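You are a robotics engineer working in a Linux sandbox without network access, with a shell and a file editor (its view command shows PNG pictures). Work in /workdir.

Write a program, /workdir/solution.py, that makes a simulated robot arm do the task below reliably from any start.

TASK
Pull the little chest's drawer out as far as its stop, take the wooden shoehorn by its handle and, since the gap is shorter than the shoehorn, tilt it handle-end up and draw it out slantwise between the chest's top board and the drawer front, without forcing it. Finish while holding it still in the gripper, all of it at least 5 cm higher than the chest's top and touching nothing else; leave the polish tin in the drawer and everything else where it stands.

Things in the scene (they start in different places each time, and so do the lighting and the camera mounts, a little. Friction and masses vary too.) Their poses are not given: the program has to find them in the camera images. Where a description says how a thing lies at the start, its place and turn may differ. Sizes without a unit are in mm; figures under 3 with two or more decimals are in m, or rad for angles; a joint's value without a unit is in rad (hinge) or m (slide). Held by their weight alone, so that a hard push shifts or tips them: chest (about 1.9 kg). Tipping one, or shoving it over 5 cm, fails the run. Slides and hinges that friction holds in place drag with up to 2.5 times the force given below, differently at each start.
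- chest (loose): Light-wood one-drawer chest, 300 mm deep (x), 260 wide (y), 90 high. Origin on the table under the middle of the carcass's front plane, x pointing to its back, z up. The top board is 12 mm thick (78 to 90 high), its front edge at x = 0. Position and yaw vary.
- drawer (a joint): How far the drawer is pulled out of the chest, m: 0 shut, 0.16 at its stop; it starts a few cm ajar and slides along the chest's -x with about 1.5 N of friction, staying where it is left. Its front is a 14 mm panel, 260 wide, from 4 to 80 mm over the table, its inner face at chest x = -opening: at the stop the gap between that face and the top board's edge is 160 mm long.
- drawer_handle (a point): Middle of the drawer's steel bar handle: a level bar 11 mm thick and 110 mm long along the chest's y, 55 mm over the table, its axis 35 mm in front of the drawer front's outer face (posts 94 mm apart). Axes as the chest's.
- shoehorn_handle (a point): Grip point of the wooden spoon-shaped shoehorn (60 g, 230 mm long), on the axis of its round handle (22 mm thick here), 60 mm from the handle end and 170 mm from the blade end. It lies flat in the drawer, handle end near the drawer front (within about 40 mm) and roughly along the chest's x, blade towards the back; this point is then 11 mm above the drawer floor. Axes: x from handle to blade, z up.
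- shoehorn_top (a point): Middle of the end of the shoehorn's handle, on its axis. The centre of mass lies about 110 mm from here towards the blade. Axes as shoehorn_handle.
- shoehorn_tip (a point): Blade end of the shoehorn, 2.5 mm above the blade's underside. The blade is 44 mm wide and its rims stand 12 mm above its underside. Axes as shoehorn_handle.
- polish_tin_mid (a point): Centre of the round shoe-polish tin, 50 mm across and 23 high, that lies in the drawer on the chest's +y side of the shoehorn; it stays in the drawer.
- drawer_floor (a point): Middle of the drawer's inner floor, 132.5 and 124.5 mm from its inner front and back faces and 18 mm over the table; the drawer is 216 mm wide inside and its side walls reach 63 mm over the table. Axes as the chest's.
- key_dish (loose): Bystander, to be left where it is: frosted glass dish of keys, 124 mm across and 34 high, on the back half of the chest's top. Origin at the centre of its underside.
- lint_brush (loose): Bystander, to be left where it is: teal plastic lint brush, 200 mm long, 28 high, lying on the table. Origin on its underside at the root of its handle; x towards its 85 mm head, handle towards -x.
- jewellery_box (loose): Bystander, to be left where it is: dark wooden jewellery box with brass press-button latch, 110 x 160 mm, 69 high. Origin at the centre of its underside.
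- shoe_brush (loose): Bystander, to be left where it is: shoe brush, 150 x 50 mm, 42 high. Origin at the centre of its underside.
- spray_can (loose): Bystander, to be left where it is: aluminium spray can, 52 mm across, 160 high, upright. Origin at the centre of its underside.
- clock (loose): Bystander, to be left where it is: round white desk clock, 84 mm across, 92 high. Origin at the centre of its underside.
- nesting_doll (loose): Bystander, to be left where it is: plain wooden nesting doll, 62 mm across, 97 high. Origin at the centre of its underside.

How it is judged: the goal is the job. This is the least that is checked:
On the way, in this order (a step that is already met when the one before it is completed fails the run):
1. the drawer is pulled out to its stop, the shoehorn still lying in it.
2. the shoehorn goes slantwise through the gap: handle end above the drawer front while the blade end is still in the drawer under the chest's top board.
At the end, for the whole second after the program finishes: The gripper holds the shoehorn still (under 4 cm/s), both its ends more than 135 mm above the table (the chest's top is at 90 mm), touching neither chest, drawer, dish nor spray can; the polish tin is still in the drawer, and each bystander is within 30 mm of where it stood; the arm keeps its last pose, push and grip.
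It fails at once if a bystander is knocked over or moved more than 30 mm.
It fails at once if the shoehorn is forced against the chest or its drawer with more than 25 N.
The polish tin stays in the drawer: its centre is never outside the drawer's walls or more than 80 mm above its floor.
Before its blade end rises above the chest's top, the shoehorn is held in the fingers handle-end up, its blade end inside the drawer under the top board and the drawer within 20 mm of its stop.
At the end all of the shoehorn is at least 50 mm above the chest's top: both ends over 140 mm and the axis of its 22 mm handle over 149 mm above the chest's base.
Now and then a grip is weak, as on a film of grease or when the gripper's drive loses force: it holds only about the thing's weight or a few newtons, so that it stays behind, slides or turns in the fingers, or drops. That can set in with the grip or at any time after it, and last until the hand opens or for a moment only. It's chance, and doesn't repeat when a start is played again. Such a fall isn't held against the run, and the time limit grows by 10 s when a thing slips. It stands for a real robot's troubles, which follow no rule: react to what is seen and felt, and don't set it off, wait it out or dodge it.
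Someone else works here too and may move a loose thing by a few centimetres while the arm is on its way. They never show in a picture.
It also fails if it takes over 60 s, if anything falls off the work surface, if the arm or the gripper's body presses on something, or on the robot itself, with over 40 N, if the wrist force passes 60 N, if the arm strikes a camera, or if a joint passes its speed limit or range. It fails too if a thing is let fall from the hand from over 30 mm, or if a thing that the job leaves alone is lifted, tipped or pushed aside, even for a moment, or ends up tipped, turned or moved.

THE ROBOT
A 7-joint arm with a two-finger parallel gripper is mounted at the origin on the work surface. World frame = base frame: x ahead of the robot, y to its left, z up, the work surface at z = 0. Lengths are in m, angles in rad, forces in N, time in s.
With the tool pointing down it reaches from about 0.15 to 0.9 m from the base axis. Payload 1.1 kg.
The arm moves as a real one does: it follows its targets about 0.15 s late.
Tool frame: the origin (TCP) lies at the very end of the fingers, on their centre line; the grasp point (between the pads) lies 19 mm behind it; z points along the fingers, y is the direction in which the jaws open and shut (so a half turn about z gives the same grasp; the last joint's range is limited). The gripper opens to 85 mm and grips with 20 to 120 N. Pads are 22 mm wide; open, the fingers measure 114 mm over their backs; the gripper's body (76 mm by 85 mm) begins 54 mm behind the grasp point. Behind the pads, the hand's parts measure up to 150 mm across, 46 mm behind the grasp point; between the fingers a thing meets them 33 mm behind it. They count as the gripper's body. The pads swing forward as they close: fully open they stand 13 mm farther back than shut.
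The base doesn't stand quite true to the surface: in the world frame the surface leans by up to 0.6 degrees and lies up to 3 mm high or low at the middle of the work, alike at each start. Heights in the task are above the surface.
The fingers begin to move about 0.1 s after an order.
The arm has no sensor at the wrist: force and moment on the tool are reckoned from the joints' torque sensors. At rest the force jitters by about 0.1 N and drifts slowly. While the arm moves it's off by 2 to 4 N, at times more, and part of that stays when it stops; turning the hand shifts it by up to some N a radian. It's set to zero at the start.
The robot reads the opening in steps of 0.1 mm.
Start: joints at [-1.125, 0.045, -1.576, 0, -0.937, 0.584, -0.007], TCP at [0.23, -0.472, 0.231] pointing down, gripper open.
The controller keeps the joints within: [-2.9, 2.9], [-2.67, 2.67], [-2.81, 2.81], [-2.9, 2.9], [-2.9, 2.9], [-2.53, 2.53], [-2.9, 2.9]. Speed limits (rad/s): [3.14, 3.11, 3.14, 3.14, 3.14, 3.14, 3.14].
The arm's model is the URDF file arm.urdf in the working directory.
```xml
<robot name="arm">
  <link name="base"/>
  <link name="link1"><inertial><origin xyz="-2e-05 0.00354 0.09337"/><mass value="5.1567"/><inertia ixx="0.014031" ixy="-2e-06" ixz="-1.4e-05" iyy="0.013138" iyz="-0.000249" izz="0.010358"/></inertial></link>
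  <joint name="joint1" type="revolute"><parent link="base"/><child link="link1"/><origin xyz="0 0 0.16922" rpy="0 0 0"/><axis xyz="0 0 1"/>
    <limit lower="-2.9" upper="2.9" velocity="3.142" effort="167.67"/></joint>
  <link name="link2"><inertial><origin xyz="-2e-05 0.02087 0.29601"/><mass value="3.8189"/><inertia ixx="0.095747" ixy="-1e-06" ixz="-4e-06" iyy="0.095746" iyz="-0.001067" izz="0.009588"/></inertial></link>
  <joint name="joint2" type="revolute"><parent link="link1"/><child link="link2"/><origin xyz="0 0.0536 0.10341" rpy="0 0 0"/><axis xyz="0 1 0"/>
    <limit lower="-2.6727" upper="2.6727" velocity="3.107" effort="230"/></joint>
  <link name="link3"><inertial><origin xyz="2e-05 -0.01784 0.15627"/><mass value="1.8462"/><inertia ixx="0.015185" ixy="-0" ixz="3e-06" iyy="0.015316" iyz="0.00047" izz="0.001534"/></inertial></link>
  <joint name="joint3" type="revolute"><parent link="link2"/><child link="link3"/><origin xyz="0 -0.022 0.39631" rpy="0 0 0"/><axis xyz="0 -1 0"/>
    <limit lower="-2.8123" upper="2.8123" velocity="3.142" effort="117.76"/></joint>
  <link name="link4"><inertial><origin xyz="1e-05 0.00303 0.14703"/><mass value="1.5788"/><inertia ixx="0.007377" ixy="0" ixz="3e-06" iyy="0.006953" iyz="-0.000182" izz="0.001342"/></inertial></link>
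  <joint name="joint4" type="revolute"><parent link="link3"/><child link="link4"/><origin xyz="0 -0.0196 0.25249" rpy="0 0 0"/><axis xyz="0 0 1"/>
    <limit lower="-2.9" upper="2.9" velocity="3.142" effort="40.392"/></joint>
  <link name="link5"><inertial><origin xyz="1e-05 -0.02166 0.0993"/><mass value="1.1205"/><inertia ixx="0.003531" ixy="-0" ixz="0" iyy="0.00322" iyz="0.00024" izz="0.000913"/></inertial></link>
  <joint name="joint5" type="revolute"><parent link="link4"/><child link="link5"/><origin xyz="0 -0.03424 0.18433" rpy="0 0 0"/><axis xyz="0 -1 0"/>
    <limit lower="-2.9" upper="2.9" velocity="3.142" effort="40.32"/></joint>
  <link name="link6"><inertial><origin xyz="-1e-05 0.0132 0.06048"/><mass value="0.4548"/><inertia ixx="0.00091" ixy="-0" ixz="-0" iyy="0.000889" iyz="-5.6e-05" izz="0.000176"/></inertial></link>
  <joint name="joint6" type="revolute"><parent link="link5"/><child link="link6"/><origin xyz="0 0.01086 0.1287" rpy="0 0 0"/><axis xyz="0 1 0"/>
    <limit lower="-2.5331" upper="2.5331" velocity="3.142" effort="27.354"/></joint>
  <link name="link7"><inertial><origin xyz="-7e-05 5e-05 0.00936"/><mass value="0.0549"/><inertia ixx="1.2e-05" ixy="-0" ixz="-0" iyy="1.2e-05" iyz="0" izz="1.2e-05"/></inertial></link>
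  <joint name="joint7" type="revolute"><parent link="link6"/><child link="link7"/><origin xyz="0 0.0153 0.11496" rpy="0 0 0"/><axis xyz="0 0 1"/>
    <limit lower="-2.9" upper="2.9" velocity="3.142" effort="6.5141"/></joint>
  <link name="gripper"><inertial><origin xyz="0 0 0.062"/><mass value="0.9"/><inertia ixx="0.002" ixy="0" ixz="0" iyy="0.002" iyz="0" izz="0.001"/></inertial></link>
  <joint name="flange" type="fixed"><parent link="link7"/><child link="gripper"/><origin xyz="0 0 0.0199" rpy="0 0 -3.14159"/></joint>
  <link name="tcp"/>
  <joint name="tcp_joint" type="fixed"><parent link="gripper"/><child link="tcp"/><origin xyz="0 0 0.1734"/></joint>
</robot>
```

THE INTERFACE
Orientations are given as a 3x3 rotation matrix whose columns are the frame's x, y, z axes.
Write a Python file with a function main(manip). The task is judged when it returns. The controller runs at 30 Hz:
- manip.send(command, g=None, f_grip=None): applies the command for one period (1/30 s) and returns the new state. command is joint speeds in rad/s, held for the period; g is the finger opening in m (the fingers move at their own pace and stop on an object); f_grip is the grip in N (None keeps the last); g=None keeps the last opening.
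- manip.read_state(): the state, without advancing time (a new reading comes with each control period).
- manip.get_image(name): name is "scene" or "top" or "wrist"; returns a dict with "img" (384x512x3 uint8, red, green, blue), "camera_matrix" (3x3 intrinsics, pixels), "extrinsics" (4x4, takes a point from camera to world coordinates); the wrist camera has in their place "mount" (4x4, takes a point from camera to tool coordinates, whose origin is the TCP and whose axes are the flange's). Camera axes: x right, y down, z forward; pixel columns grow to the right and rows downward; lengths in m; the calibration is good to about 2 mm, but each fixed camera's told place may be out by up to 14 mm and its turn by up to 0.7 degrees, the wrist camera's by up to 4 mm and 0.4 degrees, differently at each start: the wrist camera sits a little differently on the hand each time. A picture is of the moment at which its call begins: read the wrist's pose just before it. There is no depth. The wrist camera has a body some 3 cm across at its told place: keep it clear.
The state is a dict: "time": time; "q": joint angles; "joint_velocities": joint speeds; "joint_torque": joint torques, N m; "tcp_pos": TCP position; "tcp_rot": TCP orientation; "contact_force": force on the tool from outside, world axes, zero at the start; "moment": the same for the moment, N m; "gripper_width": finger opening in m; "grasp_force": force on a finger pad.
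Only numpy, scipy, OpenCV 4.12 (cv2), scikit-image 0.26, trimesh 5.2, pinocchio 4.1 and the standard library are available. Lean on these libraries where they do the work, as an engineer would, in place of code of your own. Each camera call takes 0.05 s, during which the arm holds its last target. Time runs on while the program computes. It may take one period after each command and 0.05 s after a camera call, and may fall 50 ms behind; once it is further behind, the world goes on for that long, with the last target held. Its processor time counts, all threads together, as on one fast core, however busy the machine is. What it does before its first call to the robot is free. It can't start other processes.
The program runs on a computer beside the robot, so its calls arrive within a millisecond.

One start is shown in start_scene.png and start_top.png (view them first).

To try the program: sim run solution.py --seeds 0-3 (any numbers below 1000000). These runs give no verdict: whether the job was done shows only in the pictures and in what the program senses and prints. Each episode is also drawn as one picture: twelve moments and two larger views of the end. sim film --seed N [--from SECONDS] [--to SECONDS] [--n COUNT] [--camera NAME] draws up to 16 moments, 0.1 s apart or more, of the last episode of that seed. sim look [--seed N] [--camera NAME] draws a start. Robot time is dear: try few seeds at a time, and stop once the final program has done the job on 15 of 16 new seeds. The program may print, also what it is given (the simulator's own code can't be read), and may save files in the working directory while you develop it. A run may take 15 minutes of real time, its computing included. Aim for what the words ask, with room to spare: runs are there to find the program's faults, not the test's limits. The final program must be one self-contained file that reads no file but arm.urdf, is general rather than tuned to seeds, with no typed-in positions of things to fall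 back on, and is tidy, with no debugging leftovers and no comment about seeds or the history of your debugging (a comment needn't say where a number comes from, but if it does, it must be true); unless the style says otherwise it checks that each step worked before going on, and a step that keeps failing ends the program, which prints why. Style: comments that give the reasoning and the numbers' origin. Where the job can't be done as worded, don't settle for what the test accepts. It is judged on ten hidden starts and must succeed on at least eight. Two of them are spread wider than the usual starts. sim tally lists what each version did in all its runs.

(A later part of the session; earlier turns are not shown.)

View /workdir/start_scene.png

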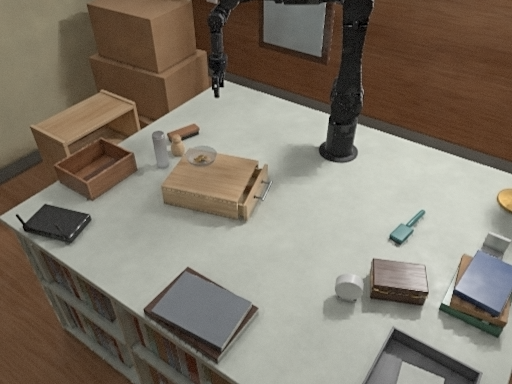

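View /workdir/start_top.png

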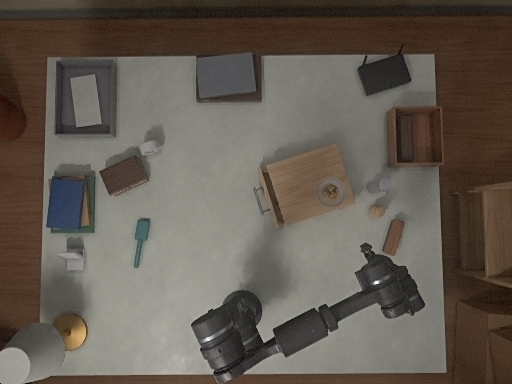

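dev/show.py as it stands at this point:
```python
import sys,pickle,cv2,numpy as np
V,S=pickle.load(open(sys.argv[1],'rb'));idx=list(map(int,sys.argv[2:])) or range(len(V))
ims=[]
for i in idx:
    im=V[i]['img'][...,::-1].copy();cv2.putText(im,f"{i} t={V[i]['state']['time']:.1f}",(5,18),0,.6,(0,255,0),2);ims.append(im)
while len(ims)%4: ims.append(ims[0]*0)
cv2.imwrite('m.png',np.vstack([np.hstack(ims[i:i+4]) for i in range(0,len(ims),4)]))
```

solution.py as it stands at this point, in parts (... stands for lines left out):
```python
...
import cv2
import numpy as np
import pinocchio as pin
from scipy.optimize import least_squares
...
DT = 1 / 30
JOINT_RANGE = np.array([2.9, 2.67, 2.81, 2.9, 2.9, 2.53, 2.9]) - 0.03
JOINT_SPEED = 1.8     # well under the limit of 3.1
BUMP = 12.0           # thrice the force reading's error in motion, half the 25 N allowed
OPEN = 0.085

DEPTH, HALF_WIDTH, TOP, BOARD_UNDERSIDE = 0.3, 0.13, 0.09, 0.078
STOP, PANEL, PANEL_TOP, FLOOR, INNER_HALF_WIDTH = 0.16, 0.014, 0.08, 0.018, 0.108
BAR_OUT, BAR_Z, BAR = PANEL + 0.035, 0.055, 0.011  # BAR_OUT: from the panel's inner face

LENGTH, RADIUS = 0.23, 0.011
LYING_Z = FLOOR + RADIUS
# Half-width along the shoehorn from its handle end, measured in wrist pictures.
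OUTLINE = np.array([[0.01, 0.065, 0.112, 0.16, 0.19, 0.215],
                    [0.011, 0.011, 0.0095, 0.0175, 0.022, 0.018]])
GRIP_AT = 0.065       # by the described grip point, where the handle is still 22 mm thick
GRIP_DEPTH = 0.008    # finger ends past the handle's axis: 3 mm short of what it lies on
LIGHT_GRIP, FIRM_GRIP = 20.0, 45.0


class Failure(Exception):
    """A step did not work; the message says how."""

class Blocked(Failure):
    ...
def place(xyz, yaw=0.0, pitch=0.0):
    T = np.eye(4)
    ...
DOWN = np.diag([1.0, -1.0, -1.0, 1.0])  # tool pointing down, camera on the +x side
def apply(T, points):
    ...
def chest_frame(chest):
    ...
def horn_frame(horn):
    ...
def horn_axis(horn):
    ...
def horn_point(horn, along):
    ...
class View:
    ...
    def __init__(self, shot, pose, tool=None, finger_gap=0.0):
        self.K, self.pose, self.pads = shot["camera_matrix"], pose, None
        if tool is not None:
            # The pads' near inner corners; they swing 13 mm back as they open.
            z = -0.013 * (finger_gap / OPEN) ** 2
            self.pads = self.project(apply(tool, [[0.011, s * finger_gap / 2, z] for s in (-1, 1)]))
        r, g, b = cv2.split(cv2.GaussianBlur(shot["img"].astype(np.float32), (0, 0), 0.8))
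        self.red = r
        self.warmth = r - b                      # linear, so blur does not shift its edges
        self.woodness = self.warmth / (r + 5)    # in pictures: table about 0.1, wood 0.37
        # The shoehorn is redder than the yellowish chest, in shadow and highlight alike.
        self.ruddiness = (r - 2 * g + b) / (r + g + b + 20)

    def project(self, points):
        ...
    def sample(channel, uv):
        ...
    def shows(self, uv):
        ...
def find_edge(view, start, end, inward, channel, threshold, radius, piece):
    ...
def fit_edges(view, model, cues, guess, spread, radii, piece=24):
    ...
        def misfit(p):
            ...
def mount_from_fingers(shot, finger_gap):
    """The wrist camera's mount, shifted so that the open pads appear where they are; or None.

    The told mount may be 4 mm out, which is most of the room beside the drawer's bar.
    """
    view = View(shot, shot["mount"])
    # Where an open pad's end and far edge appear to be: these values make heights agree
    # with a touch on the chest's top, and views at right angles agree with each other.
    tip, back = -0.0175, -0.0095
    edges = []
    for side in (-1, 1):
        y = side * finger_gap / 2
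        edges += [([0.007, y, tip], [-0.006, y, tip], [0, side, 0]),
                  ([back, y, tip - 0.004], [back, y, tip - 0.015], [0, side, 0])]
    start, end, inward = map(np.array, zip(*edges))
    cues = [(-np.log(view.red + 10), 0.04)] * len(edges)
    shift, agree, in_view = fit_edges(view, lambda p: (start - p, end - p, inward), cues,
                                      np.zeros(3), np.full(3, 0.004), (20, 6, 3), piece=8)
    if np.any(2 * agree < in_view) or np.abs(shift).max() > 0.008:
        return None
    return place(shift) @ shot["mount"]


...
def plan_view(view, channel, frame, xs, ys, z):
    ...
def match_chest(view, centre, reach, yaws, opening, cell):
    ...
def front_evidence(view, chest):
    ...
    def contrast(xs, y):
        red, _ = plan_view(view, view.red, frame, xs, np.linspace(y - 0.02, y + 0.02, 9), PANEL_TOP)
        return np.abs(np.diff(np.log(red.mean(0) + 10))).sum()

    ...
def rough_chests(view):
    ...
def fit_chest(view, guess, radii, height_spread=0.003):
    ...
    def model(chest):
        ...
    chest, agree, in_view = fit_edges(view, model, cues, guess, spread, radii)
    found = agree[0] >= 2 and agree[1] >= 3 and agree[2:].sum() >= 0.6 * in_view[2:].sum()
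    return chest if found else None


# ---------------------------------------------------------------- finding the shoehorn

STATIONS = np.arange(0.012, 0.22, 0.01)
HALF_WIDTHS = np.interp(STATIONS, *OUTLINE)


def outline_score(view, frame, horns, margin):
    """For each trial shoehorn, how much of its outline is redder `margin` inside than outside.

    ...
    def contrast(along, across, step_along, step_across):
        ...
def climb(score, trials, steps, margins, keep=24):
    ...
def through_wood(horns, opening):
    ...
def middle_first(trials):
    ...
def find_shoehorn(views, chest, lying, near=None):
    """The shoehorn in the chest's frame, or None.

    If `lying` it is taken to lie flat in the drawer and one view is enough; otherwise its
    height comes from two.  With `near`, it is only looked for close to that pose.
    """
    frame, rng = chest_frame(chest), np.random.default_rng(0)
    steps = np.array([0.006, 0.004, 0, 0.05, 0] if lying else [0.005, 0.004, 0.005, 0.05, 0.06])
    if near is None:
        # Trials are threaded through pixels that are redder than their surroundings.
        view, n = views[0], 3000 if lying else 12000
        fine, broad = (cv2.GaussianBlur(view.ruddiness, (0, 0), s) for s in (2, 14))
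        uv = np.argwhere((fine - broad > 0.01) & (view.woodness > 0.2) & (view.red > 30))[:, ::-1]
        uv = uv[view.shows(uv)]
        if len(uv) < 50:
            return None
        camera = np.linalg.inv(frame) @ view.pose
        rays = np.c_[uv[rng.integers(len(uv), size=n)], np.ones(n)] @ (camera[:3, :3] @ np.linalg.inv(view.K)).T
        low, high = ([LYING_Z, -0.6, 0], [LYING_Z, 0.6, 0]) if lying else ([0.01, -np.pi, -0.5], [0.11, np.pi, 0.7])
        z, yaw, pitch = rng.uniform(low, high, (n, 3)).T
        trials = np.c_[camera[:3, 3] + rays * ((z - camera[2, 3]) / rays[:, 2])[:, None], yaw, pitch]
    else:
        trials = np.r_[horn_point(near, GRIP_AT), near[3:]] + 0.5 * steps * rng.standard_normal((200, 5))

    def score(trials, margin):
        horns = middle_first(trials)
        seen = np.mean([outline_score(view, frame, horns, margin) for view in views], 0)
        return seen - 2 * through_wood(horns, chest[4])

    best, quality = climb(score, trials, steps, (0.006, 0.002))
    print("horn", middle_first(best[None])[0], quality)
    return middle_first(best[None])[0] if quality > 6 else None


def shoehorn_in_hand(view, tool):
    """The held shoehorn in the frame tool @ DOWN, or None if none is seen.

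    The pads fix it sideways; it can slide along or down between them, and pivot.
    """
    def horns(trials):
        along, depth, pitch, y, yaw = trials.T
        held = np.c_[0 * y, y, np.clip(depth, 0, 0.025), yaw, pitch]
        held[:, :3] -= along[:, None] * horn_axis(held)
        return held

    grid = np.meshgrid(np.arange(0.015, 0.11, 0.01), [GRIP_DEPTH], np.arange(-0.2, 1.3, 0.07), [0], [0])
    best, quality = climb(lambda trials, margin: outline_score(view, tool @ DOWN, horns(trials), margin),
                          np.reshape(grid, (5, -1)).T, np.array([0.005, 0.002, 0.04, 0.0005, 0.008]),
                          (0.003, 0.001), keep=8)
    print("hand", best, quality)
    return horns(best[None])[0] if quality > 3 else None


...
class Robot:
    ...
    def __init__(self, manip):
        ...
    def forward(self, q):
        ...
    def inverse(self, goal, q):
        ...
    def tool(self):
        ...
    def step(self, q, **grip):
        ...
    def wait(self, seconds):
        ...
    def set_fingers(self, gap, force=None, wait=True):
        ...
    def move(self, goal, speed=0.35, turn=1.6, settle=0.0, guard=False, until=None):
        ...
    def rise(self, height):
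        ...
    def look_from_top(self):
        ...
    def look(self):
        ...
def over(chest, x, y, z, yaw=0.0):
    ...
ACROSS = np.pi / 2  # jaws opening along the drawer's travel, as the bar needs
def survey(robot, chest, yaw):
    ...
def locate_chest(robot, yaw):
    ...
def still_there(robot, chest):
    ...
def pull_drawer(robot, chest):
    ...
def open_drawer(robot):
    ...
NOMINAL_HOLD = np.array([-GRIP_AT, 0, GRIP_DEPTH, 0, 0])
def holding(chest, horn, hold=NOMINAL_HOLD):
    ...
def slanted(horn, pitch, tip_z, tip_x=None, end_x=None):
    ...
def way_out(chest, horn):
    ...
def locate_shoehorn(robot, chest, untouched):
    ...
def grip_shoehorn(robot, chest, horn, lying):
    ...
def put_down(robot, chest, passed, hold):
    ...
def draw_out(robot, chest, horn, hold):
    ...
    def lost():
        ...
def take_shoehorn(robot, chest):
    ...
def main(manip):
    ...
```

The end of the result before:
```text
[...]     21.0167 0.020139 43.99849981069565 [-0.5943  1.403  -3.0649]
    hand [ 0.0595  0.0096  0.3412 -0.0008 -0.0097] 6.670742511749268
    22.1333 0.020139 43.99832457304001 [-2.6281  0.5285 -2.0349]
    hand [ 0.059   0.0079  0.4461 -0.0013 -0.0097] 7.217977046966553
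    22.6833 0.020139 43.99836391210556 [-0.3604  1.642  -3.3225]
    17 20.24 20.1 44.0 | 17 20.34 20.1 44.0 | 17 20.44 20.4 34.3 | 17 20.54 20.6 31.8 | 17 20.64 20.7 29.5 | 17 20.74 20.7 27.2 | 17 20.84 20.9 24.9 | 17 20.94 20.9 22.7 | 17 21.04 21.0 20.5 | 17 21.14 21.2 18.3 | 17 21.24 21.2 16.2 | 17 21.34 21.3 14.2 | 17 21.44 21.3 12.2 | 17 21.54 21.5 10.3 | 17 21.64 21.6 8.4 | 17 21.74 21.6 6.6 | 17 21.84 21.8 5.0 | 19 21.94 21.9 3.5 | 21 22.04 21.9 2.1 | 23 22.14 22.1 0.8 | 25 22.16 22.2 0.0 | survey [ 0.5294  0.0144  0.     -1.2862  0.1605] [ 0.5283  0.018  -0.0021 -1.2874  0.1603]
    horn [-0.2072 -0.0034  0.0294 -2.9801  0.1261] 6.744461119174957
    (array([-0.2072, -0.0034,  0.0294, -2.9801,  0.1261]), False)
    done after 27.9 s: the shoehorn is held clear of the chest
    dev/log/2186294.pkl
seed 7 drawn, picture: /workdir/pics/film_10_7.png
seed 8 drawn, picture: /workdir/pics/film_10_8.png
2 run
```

```bash
cd /workdir; python3 dev/show.py dev/log/2186294.pkl 3 4 8 10 12 15 21 23 25 24 26 27; cp m.png m2.png; python3 dev/show.py dev/log/2186276.pkl 8 10 12 15 21 23 25 27 24 26 29 30
```

View /workdir/m.png

View /workdir/m2.png

View /workdir/pics/film_10_8.png

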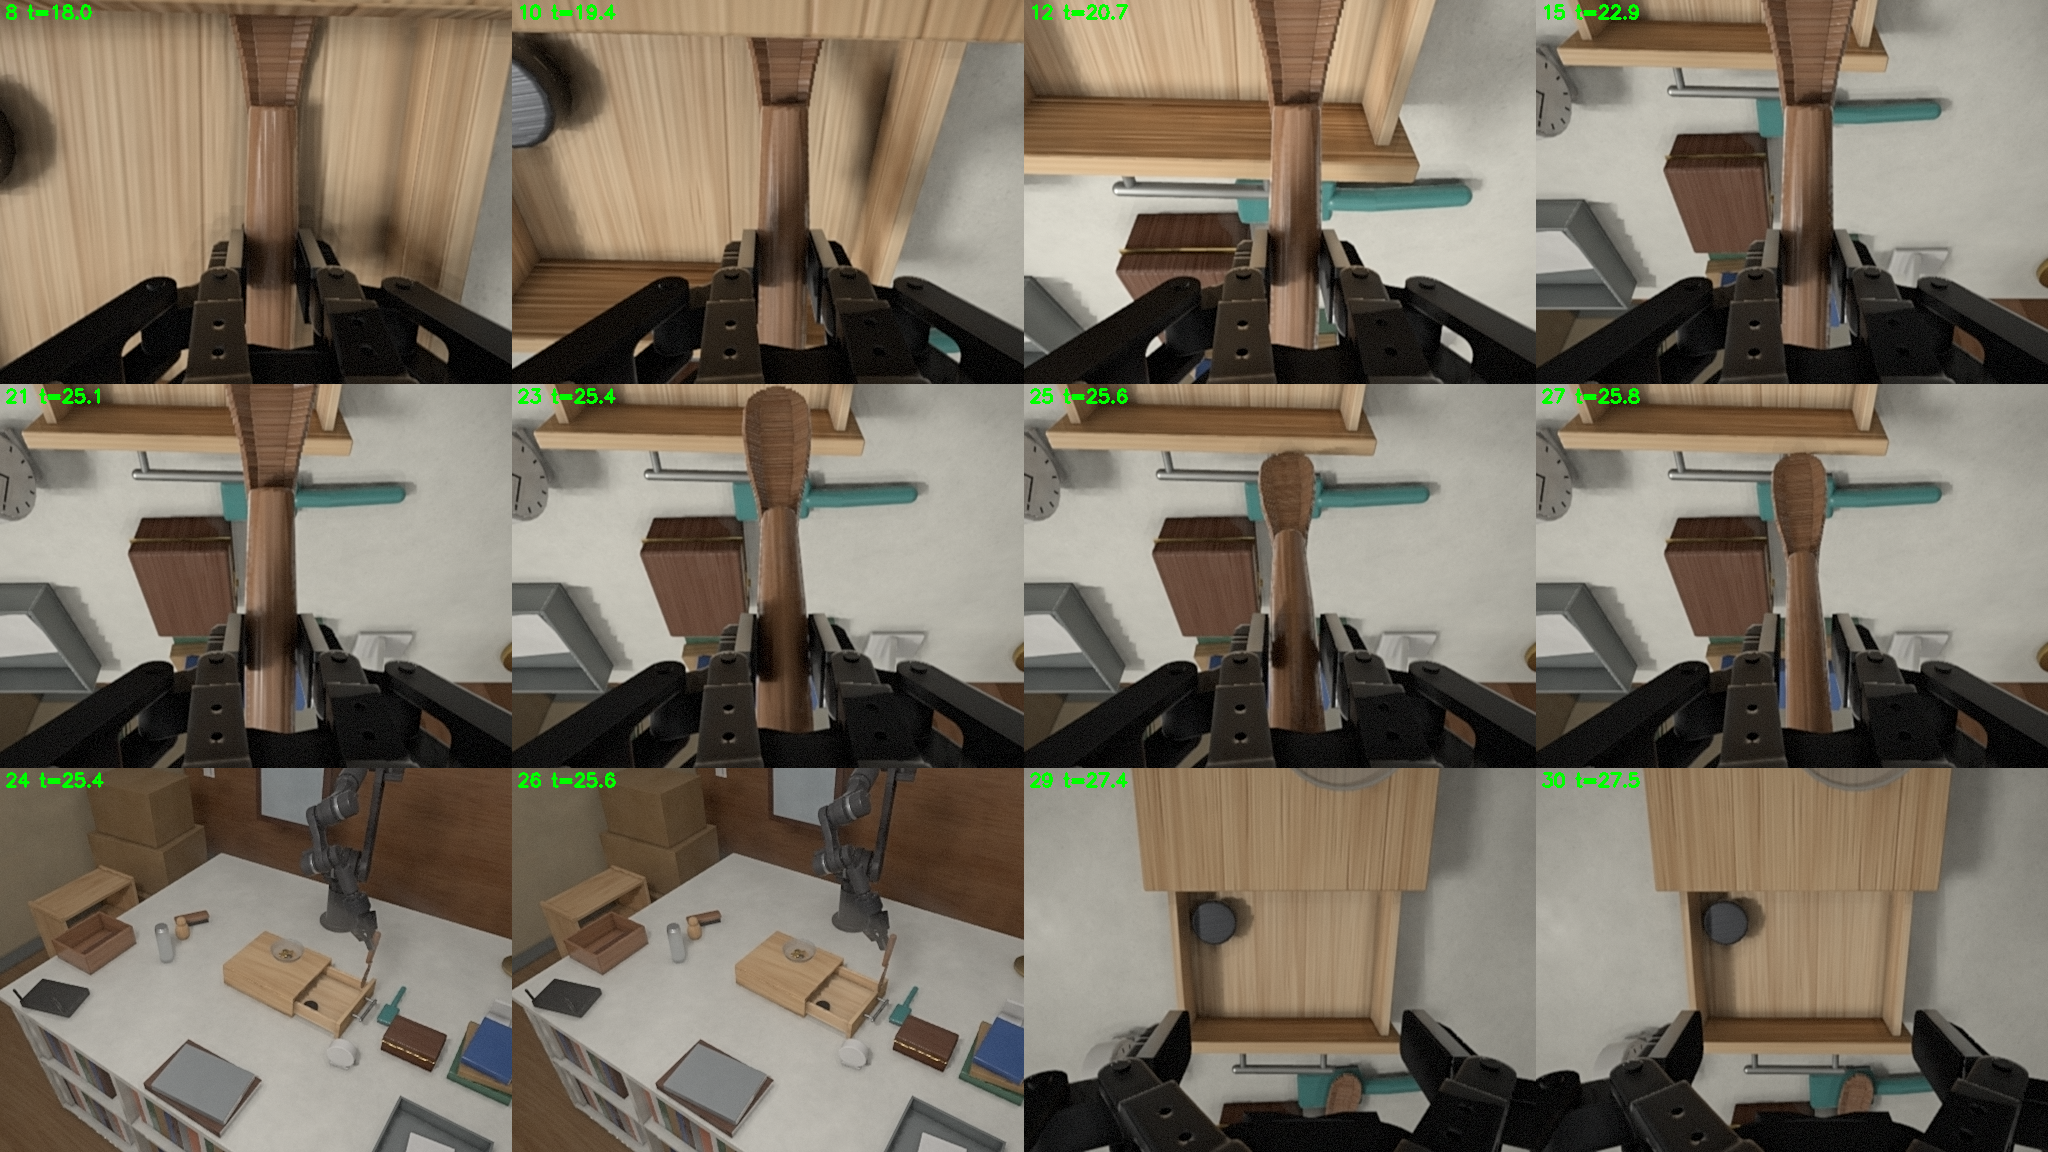

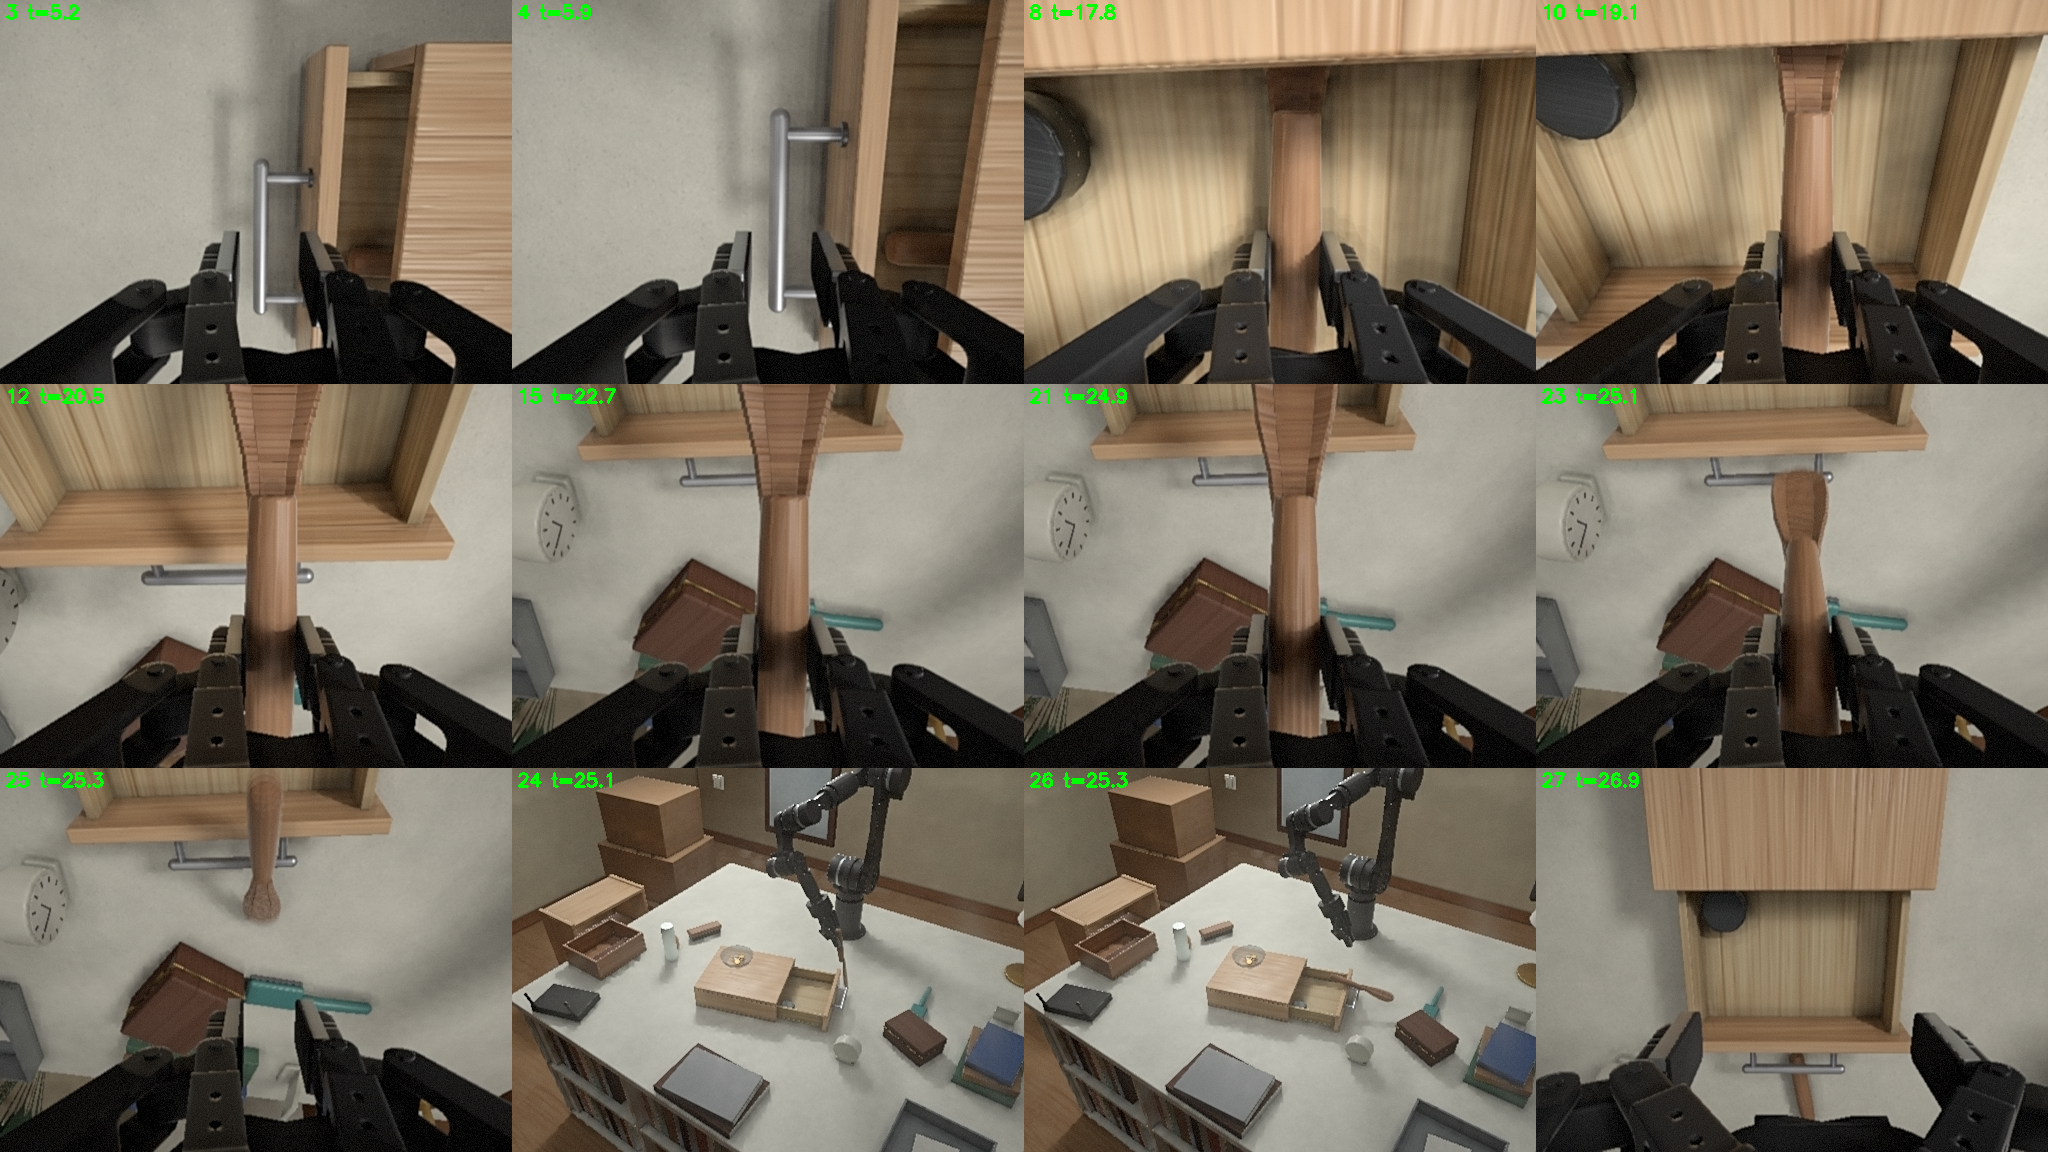

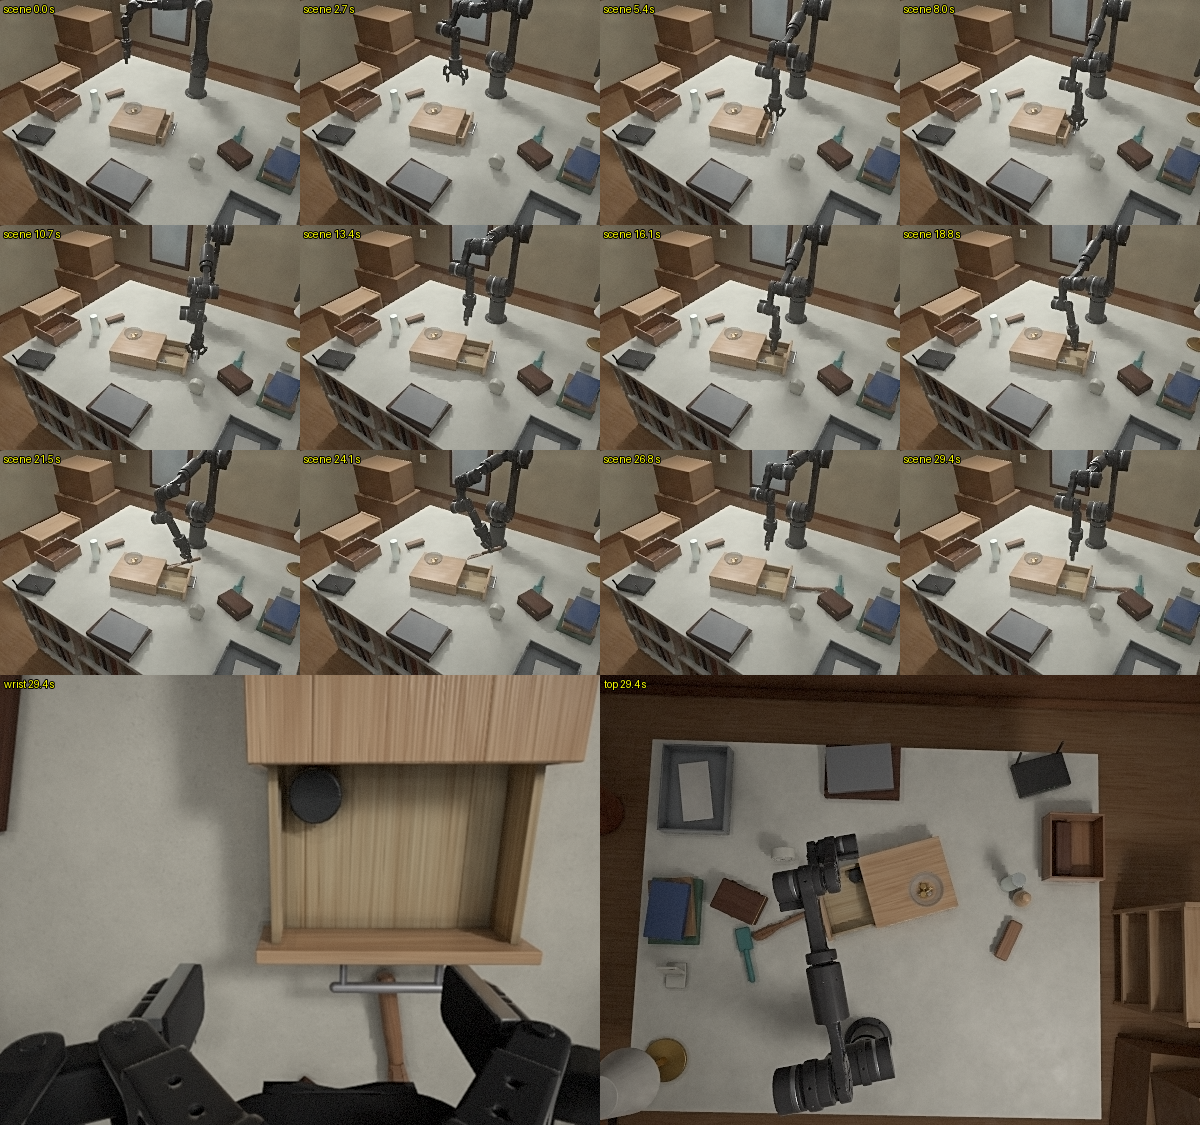

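```bash
cd /workdir; cat > dev/lib.py <<'E'
import sys;sys.path.insert(0,'.')
from solution import *
import pickle,glob,time
np.set_printoptions(precision=4,suppress=True,linewidth=170)
def load(f):
    V,S=pickle.load(open(f'dev/log/{f}.pkl','rb'));M=mount_from_fingers(V[0],V[0]['state']['gripper_width']);out=[]
    for d in V:
        if d['name']!='wrist': out.append(None);continue
        T=place(d['state']['tcp_pos']);T[:3,:3]=d['state']['tcp_rot']
        v=View(d,T@M,T,d['state']['gripper_width']);v.tool=T;v.img=d['img'];out.append(v)
    return out,S
E
cat > dev/t5.py <<'E'
import sys;sys.path.insert(0,'dev')
from lib import *
R=[]
for f,idx,al,pi in [(2186276,12,.065,0),(2186276,15,.065,0),(2186294,15,.065,0),(2186294,12,.065,0),(2186276,23,.065,.68),(2186294,21,.065,.2)]:
    v=load(f)[0][idx];h=np.array([0,0,.008,0,pi]);h[:3]-=al*horn_axis(h)
    F=v.tool@DOWN@horn_frame(h);xs=np.arange(.05,.24,.00025);ys=np.arange(-.03,.03,.00025)
    r,ok=plan_view(v,v.ruddiness,F,xs,ys,0);red,_=plan_view(v,v.red,F,xs,ys,0)
    R.append(np.hstack([np.clip((r+.03)/.1*255,0,255),red]).astype(np.uint8))
    w=[]
    for s in np.arange(.08,.23,.01):
        i=int((s-.05)/.00025);p=cv2.GaussianBlur(r[:,i-8:i+8].mean(1),(0,0),2).ravel();g=np.gradient(p)
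        w.append((ys[120+np.argmin(g[120:])]-ys[np.argmax(g[:120])])*500 if ok[120,i] else 0)
    print(np.round(w,1))
cv2.imwrite('m.png',np.vstack(R))
E
python3 dev/t5.py
```

View /workdir/m.png

```text
[10.1 10.9  9.   8.4  8.4  8.5 11.3 13.4 15.6  0.   0.   0.   0.   0.   0.   0. ]
[ 9.6  9.8  9.3  9.1  9.1  9.8 11.1 14.8 15.6  0.   0.   0.   0.   0.   0.   0. ]
[10.8 10.   9.6  9.3  8.8  9.9 11.3 13.6 16.3  0.   0.   0.   0.   0.   0.   0. ]
[10.4 10.  10.1  9.4  9.  10.1 11.3 13.6 16.   0.   0.   0.   0.   0.   0.   0. ]
[ 8.3  9.4  9.   8.5  8.9 11.  12.5 14.5 16.  17.4 17.9 18.  17.8 12.8  0.   0. ]
[10.4  9.8  9.4  8.9  8.4  9.5 11.5 14.  15.5 17.4  0.   0.   0.   0.   0.   0. ]
```

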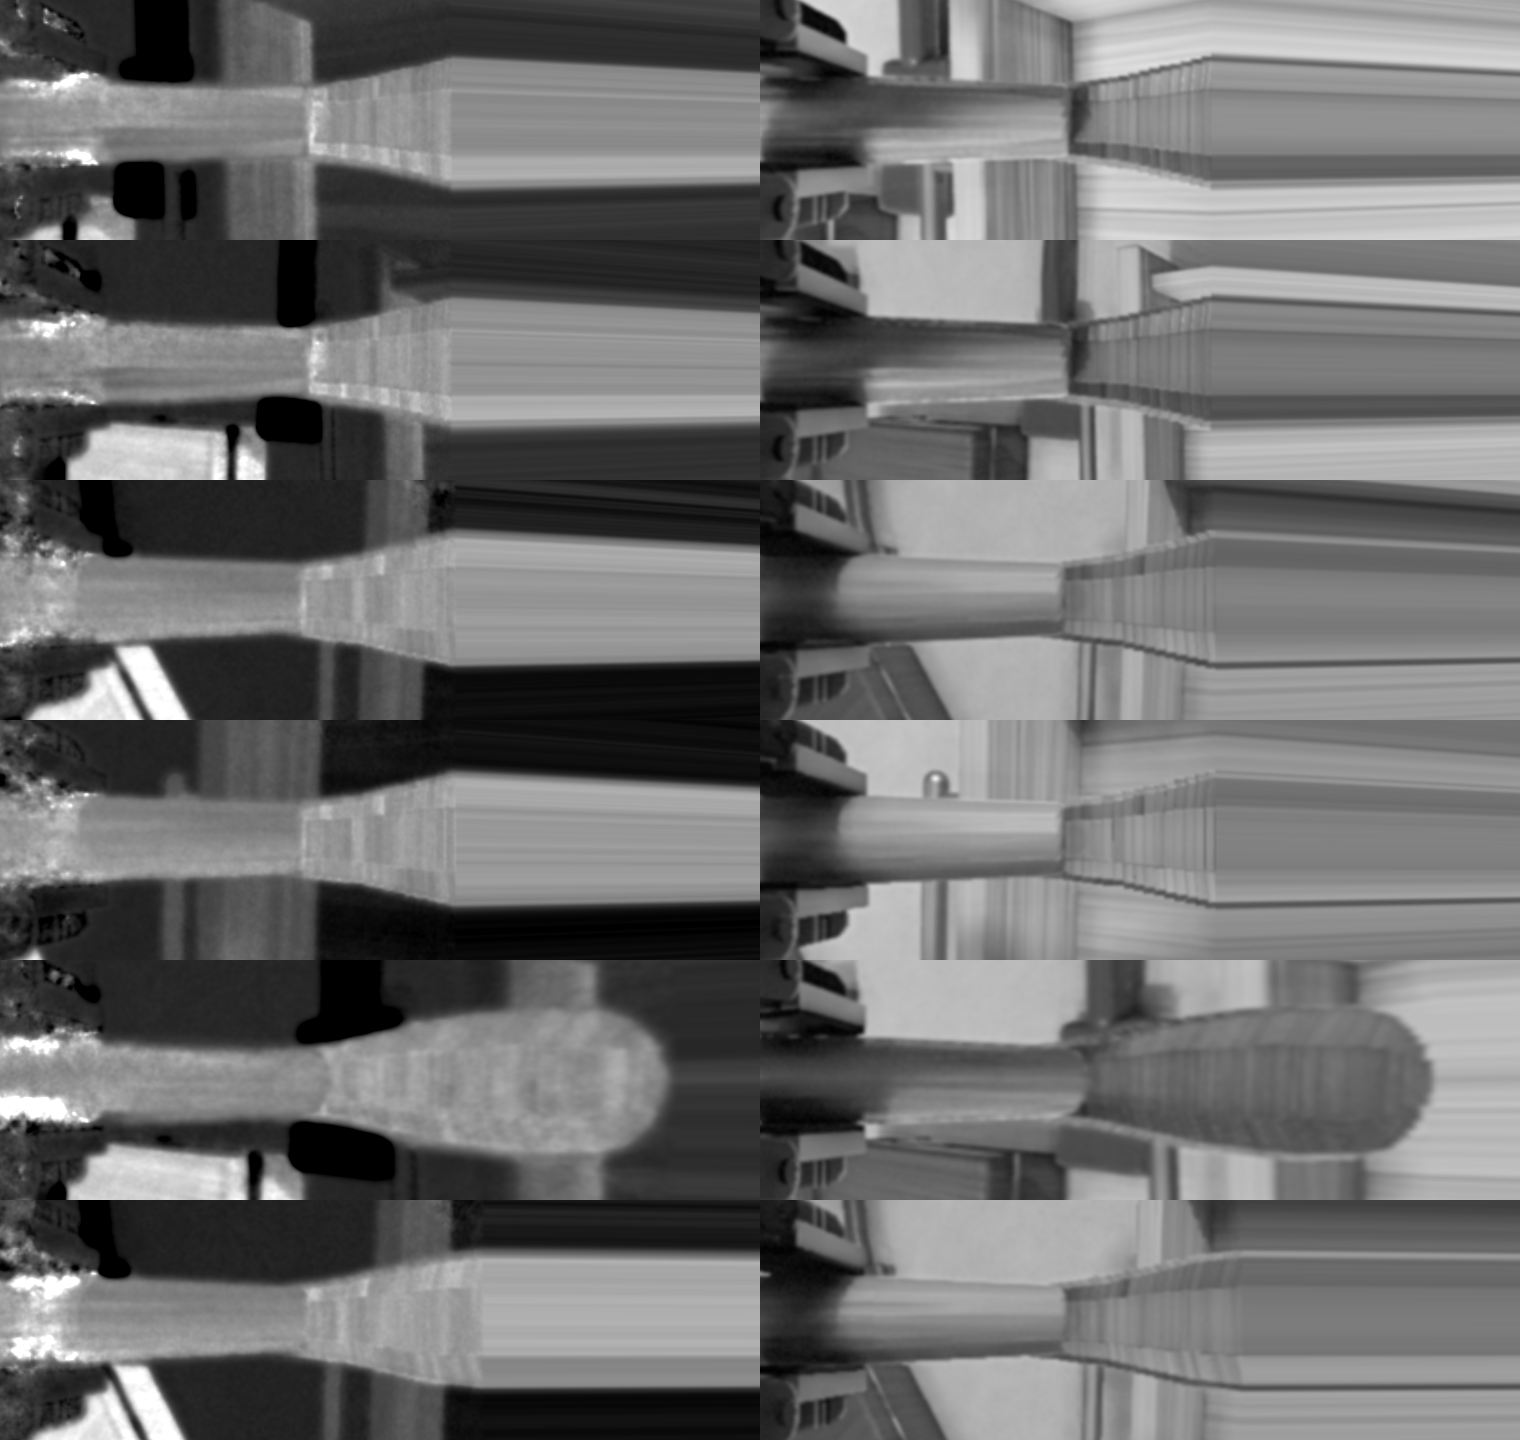

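```bash
cd /workdir; python3 - <<'E'
s=open('solution.py').read()
def rep(a,b):
    global s
    assert s.count(a)==1,a
    s=s.replace(a,b)
def between(a,b,new):
    global s
    i=s.index(a);j=s.index(b,i);s=s[:i]+new+s[j:]
between("# Half-width along the shoehorn","GRIP_DEPTH =",'''# Half-width along the shoehorn from its handle end, and where the round handle steps down
# to the blade, as measured in wrist pictures.
OUTLINE = np.array([[0.01, 0.06, 0.122, 0.14, 0.16, 0.18, 0.2, 0.215, 0.228],
                    [0.011, 0.011, 0.0088, 0.0114, 0.016, 0.0195, 0.021, 0.0195, 0.01]])
NECK = 0.126
# On the round handle, but only 25 mm from the centre of mass, so that the weight has little
# lever to turn it.  Any nearer and the gripper's body would come over the top board.
GRIP_AT = 0.085
''')
rep("        self.red = r\n","        self.red = r\n        self.brightness = np.log(r + g + 20)     # a step in it is the same in any light\n")
rep("(-np.log(view.red + 10), 0.04)","(-view.brightness, 0.04)")
rep('''        red, _ = plan_view(view, view.red, frame, xs, np.linspace(y - 0.02, y + 0.02, 9), PANEL_TOP)
        return np.abs(np.diff(np.log(red.mean(0) + 10))).sum()''','''        strip, _ = plan_view(view, view.brightness, frame, xs, np.linspace(y - 0.02, y + 0.02, 9), PANEL_TOP)
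        return np.abs(np.diff(strip.mean(0))).sum()''')
between("STATIONS = ","def climb",'''STATIONS = np.arange(0.012, 0.225, 0.007)
HALF_WIDTHS = np.interp(STATIONS, *OUTLINE)


def outline_score(view, frame, horns, margin):
    """For each trial shoehorn, the length in pixels over which the picture shows its outline.

    The outline must be redder `margin` pixels inside than outside.  Colour is blurred in
    these pictures, so a crisp step in brightness right on it counts as well.
    """
    end, axis = apply(frame, horns[:, :3]), horn_axis(horns) @ frame[:3, :3].T
    centres = end[:, None] + STATIONS[:, None] * axis[:, None]
    uv = view.project(centres)
    scale = view.K[0, 0] / np.maximum((centres - view.pose[:3, 3]) @ view.pose[:3, 2], 0.03)
    along = (uv[:, -1] - uv[:, 0])[:, None]
    along /= np.linalg.norm(along, axis=2, keepdims=True)
    across = along[..., ::-1] * [-1, 1]

    def step(channel, at, outward):
        return view.sample(channel, at - outward) - view.sample(channel, at + outward)

    def crisp(at, outward):
        return np.tanh(np.abs(step(view.brightness, at, outward)) / 0.15)

    def edge(at, outward):
        redder = np.tanh(step(view.ruddiness, at, margin * outward) / 0.02)
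        return redder * (0.6 + 0.4 * crisp(at, outward)) * view.shows(at) * (view.sample(view.woodness, at - 3 * outward) > 0.15)

    left, right = (edge(uv + s * (scale * HALF_WIDTHS)[..., None] * across, s * across) for s in (-1, 1))
    # The weaker side counts most, so that a lone edge does not pass for a handle.
    sides = 0.5 * np.minimum(left, right) + 0.25 * (left + right)
    score = np.sum(sides * np.linalg.norm(np.gradient(uv, axis=1), axis=2), 1)

    # Crosswise edges fix it along its length: both ends, and the step on top of the neck.
    ends = view.project(end[:, None] + np.array([[0], [LENGTH]]) * axis[:, None])
    score += scale[:, 0] * (edge(ends, along * [[-1], [1]]) @ [0.02, 0.01])
    up = horn_axis(horns - [0, 0, 0, 0, np.pi / 2]) @ frame[:3, :3].T
    neck = view.project(end + NECK * axis + 0.008 * up)[:, None]
    neck = neck + scale[:, len(STATIONS) // 2, None, None] * np.array([[-0.004], [0], [0.004]]) * across
    return score + scale[:, 0] * 0.01 * np.mean(crisp(neck, 0.6 * margin * along) * view.shows(neck), 1)


''')
rep('''        seen = np.mean([outline_score(view, frame, horns, margin) for view in views], 0)
        return seen - 2 * through_wood(horns, chest[4])

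    best, quality = climb(score, trials, steps, (0.006, 0.002))''','''        seen = np.mean([outline_score(view, frame, horns, margin) * (view.pose[2, 3] - LYING_Z) / view.K[0, 0]
                        for view in views], 0)  # pixels to metres
        return seen - 0.015 * through_wood(horns, chest[4])

    best, quality = climb(score, trials, steps, (5.0, 2.5))''')
rep("if quality > 6 else","if quality > 0.07 else")
rep("np.clip(depth, 0, 0.025), yaw, pitch]","0 * y + GRIP_DEPTH, yaw, pitch]")
rep("along, depth, pitch, y, yaw = trials.T","along, pitch, y, yaw = trials.T")
between("    grid = np.meshgrid(np.arange(0.015","    print(\"hand\"",'''    grid = np.meshgrid(np.arange(0.015, 0.12, 0.004), np.arange(-0.2, 1.3, 0.06), [0], [0])
    best, quality = climb(lambda trials, margin: outline_score(view, tool @ DOWN, horns(trials), margin),
                          np.reshape(grid, (4, -1)).T, np.array([0.003, 0.04, 0.0005, 0.008]), (3.5, 2.5), keep=8)
''')
rep("if quality > 3 else","if quality > 50 else")
open('solution.py','w').write(s)
E
cat > dev/t6.py <<'E'
import sys;sys.path.insert(0,'dev')
from lib import *
for f,idx in [(2186276,[8,9,10,11,12,13,14,15,17,19,21,23,25,27]),(2186294,[8,9,10,11,12,13,14,15,17,19,21,23,25]),(2184978,[9]),(2184845,[9])]:
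    V=load(f)[0]
    for i in idx:
        t=time.time();print(i,end=' ');shoehorn_in_hand(V[i],V[i].tool)
    print(time.time()-t)
for f,c,a,b in [(2186276,[0.4786,0.1307,-0.0027,-1.6159,0.1618],[6,7],[30,31]),(2186294,[0.5283,0.0182,-0.002,-1.2862,0.1605],[6,7],[28,29]),(2184978,[.4617,.1446,-.0024,-1.6085,.16],[11],[11,12]),(2184845,[.6337,.1301,-.0032,-1.6131,.16],[7,8],None)]:
    V=load(f)[0];c=np.array(c)
    for i in a: find_shoehorn([V[i]],c,True)
    t=time.time()
    if b: find_shoehorn([V[i] for i in b],c,False);print('general',time.time()-t)
E
python3 dev/t6.py
```

```text
8 hand [ 0.065   0.0686  0.001  -0.0082] 151.49360560223408
9 hand [ 0.0613  0.0757 -0.     -0.0053] 158.45325676944827
10 hand [ 0.0607 -0.0188  0.     -0.0039] 183.28373914364343
11 hand [ 0.0652  0.1893  0.0013 -0.0307] 187.81769183578595
12 hand [ 0.0656  0.1408  0.0011 -0.0166] 178.16407289132323
13 hand [ 0.0601  0.0701  0.0012 -0.0152] 192.3849410824037
14 hand [ 0.0642  0.1564  0.0003 -0.0146] 196.24327842986918
15 hand [ 0.0611  0.0407  0.0002 -0.0087] 201.24718906404186
17 hand [ 0.0611  0.0313 -0.     -0.0066] 196.42415661402418
19 hand [ 0.0605  0.057   0.0001 -0.006 ] 194.86919421586467
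21 hand [ 0.0603  0.0601  0.0009 -0.0069] 190.1981355892238
23 hand [ 0.061   0.7576  0.0013 -0.0197] 198.90833127749292
25 hand [ 0.061   1.0502  0.0013 -0.0227] 148.1759244019356
27 hand [ 0.0687  1.0321 -0.0001  0.0017] 115.79333307089806
0.0601191520690918
8 hand [ 0.0618 -0.1559 -0.0011  0.0252] 137.1440746786452
9 hand [ 0.0656  0.0068 -0.0005  0.0045] 149.97206185975224
10 hand [ 0.0644 -0.0824 -0.0005  0.008 ] 156.11833934821126
11 hand [ 0.0638 -0.0986 -0.0002  0.0076] 186.21120615580946
12 hand [ 0.0636 -0.1069 -0.0008  0.0146] 184.50133178544039
13 hand [ 0.0662  0.0538 -0.0007  0.0073] 190.89851384569604
14 hand [ 0.0649 -0.0494 -0.0007  0.01  ] 191.35503693729072
15 hand [ 0.0645 -0.0665 -0.0007  0.0122] 197.8693920994755
17 hand [ 0.0645 -0.0719 -0.0007  0.0123] 195.02247432102922
19 hand [ 0.0663  0.0494 -0.0008  0.0087] 195.48490100666257
21 hand [ 0.0666  0.2236 -0.0005  0.0051] 203.00134362911112
23 hand [ 0.0637  1.1234 -0.0009  0.0067] 139.7904602571652
25 hand [0.1032 1.2272 0.0003 0.0057] 54.003311197563576
0.060482025146484375
9 hand [ 0.0666 -0.169   0.0002  0.0083] 174.14960654416495
0.06399989128112793
9 hand [ 0.0664 -0.2069 -0.0012  0.0308] 119.48956239033143
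0.0641775131225586
horn [-0.1503 -0.0585  0.029   0.0331  0.    ] 0.09937895532740004
horn [-0.1478 -0.0574  0.029   0.0207  0.    ] 0.11125618881525923
horn [-0.154  -0.103   0.0695  1.6046  0.0933] 0.08534776933452894
general 0.29729294776916504
horn [-0.14   -0.0277  0.029  -0.0808  0.    ] 0.09583151567722778
horn [-0.1384 -0.0288  0.029  -0.0477  0.    ] 0.1177172621482031
horn [-0.1635  0.003   0.01   -2.998  -0.1247] 0.05130035699696306
general 0.29708361625671387
horn [-0.1555 -0.0352  0.029  -0.0322  0.    ] 0.12842335861171902
horn [-0.1513 -0.0349  0.0388 -0.0183  0.0098] 0.13593794724742994
general 0.2952899932861328
horn [-0.1403 -0.0594  0.029   0.0332  0.    ] 0.09879769798248943
horn [-0.14   -0.059   0.029   0.0313  0.    ] 0.11075203321169831
```

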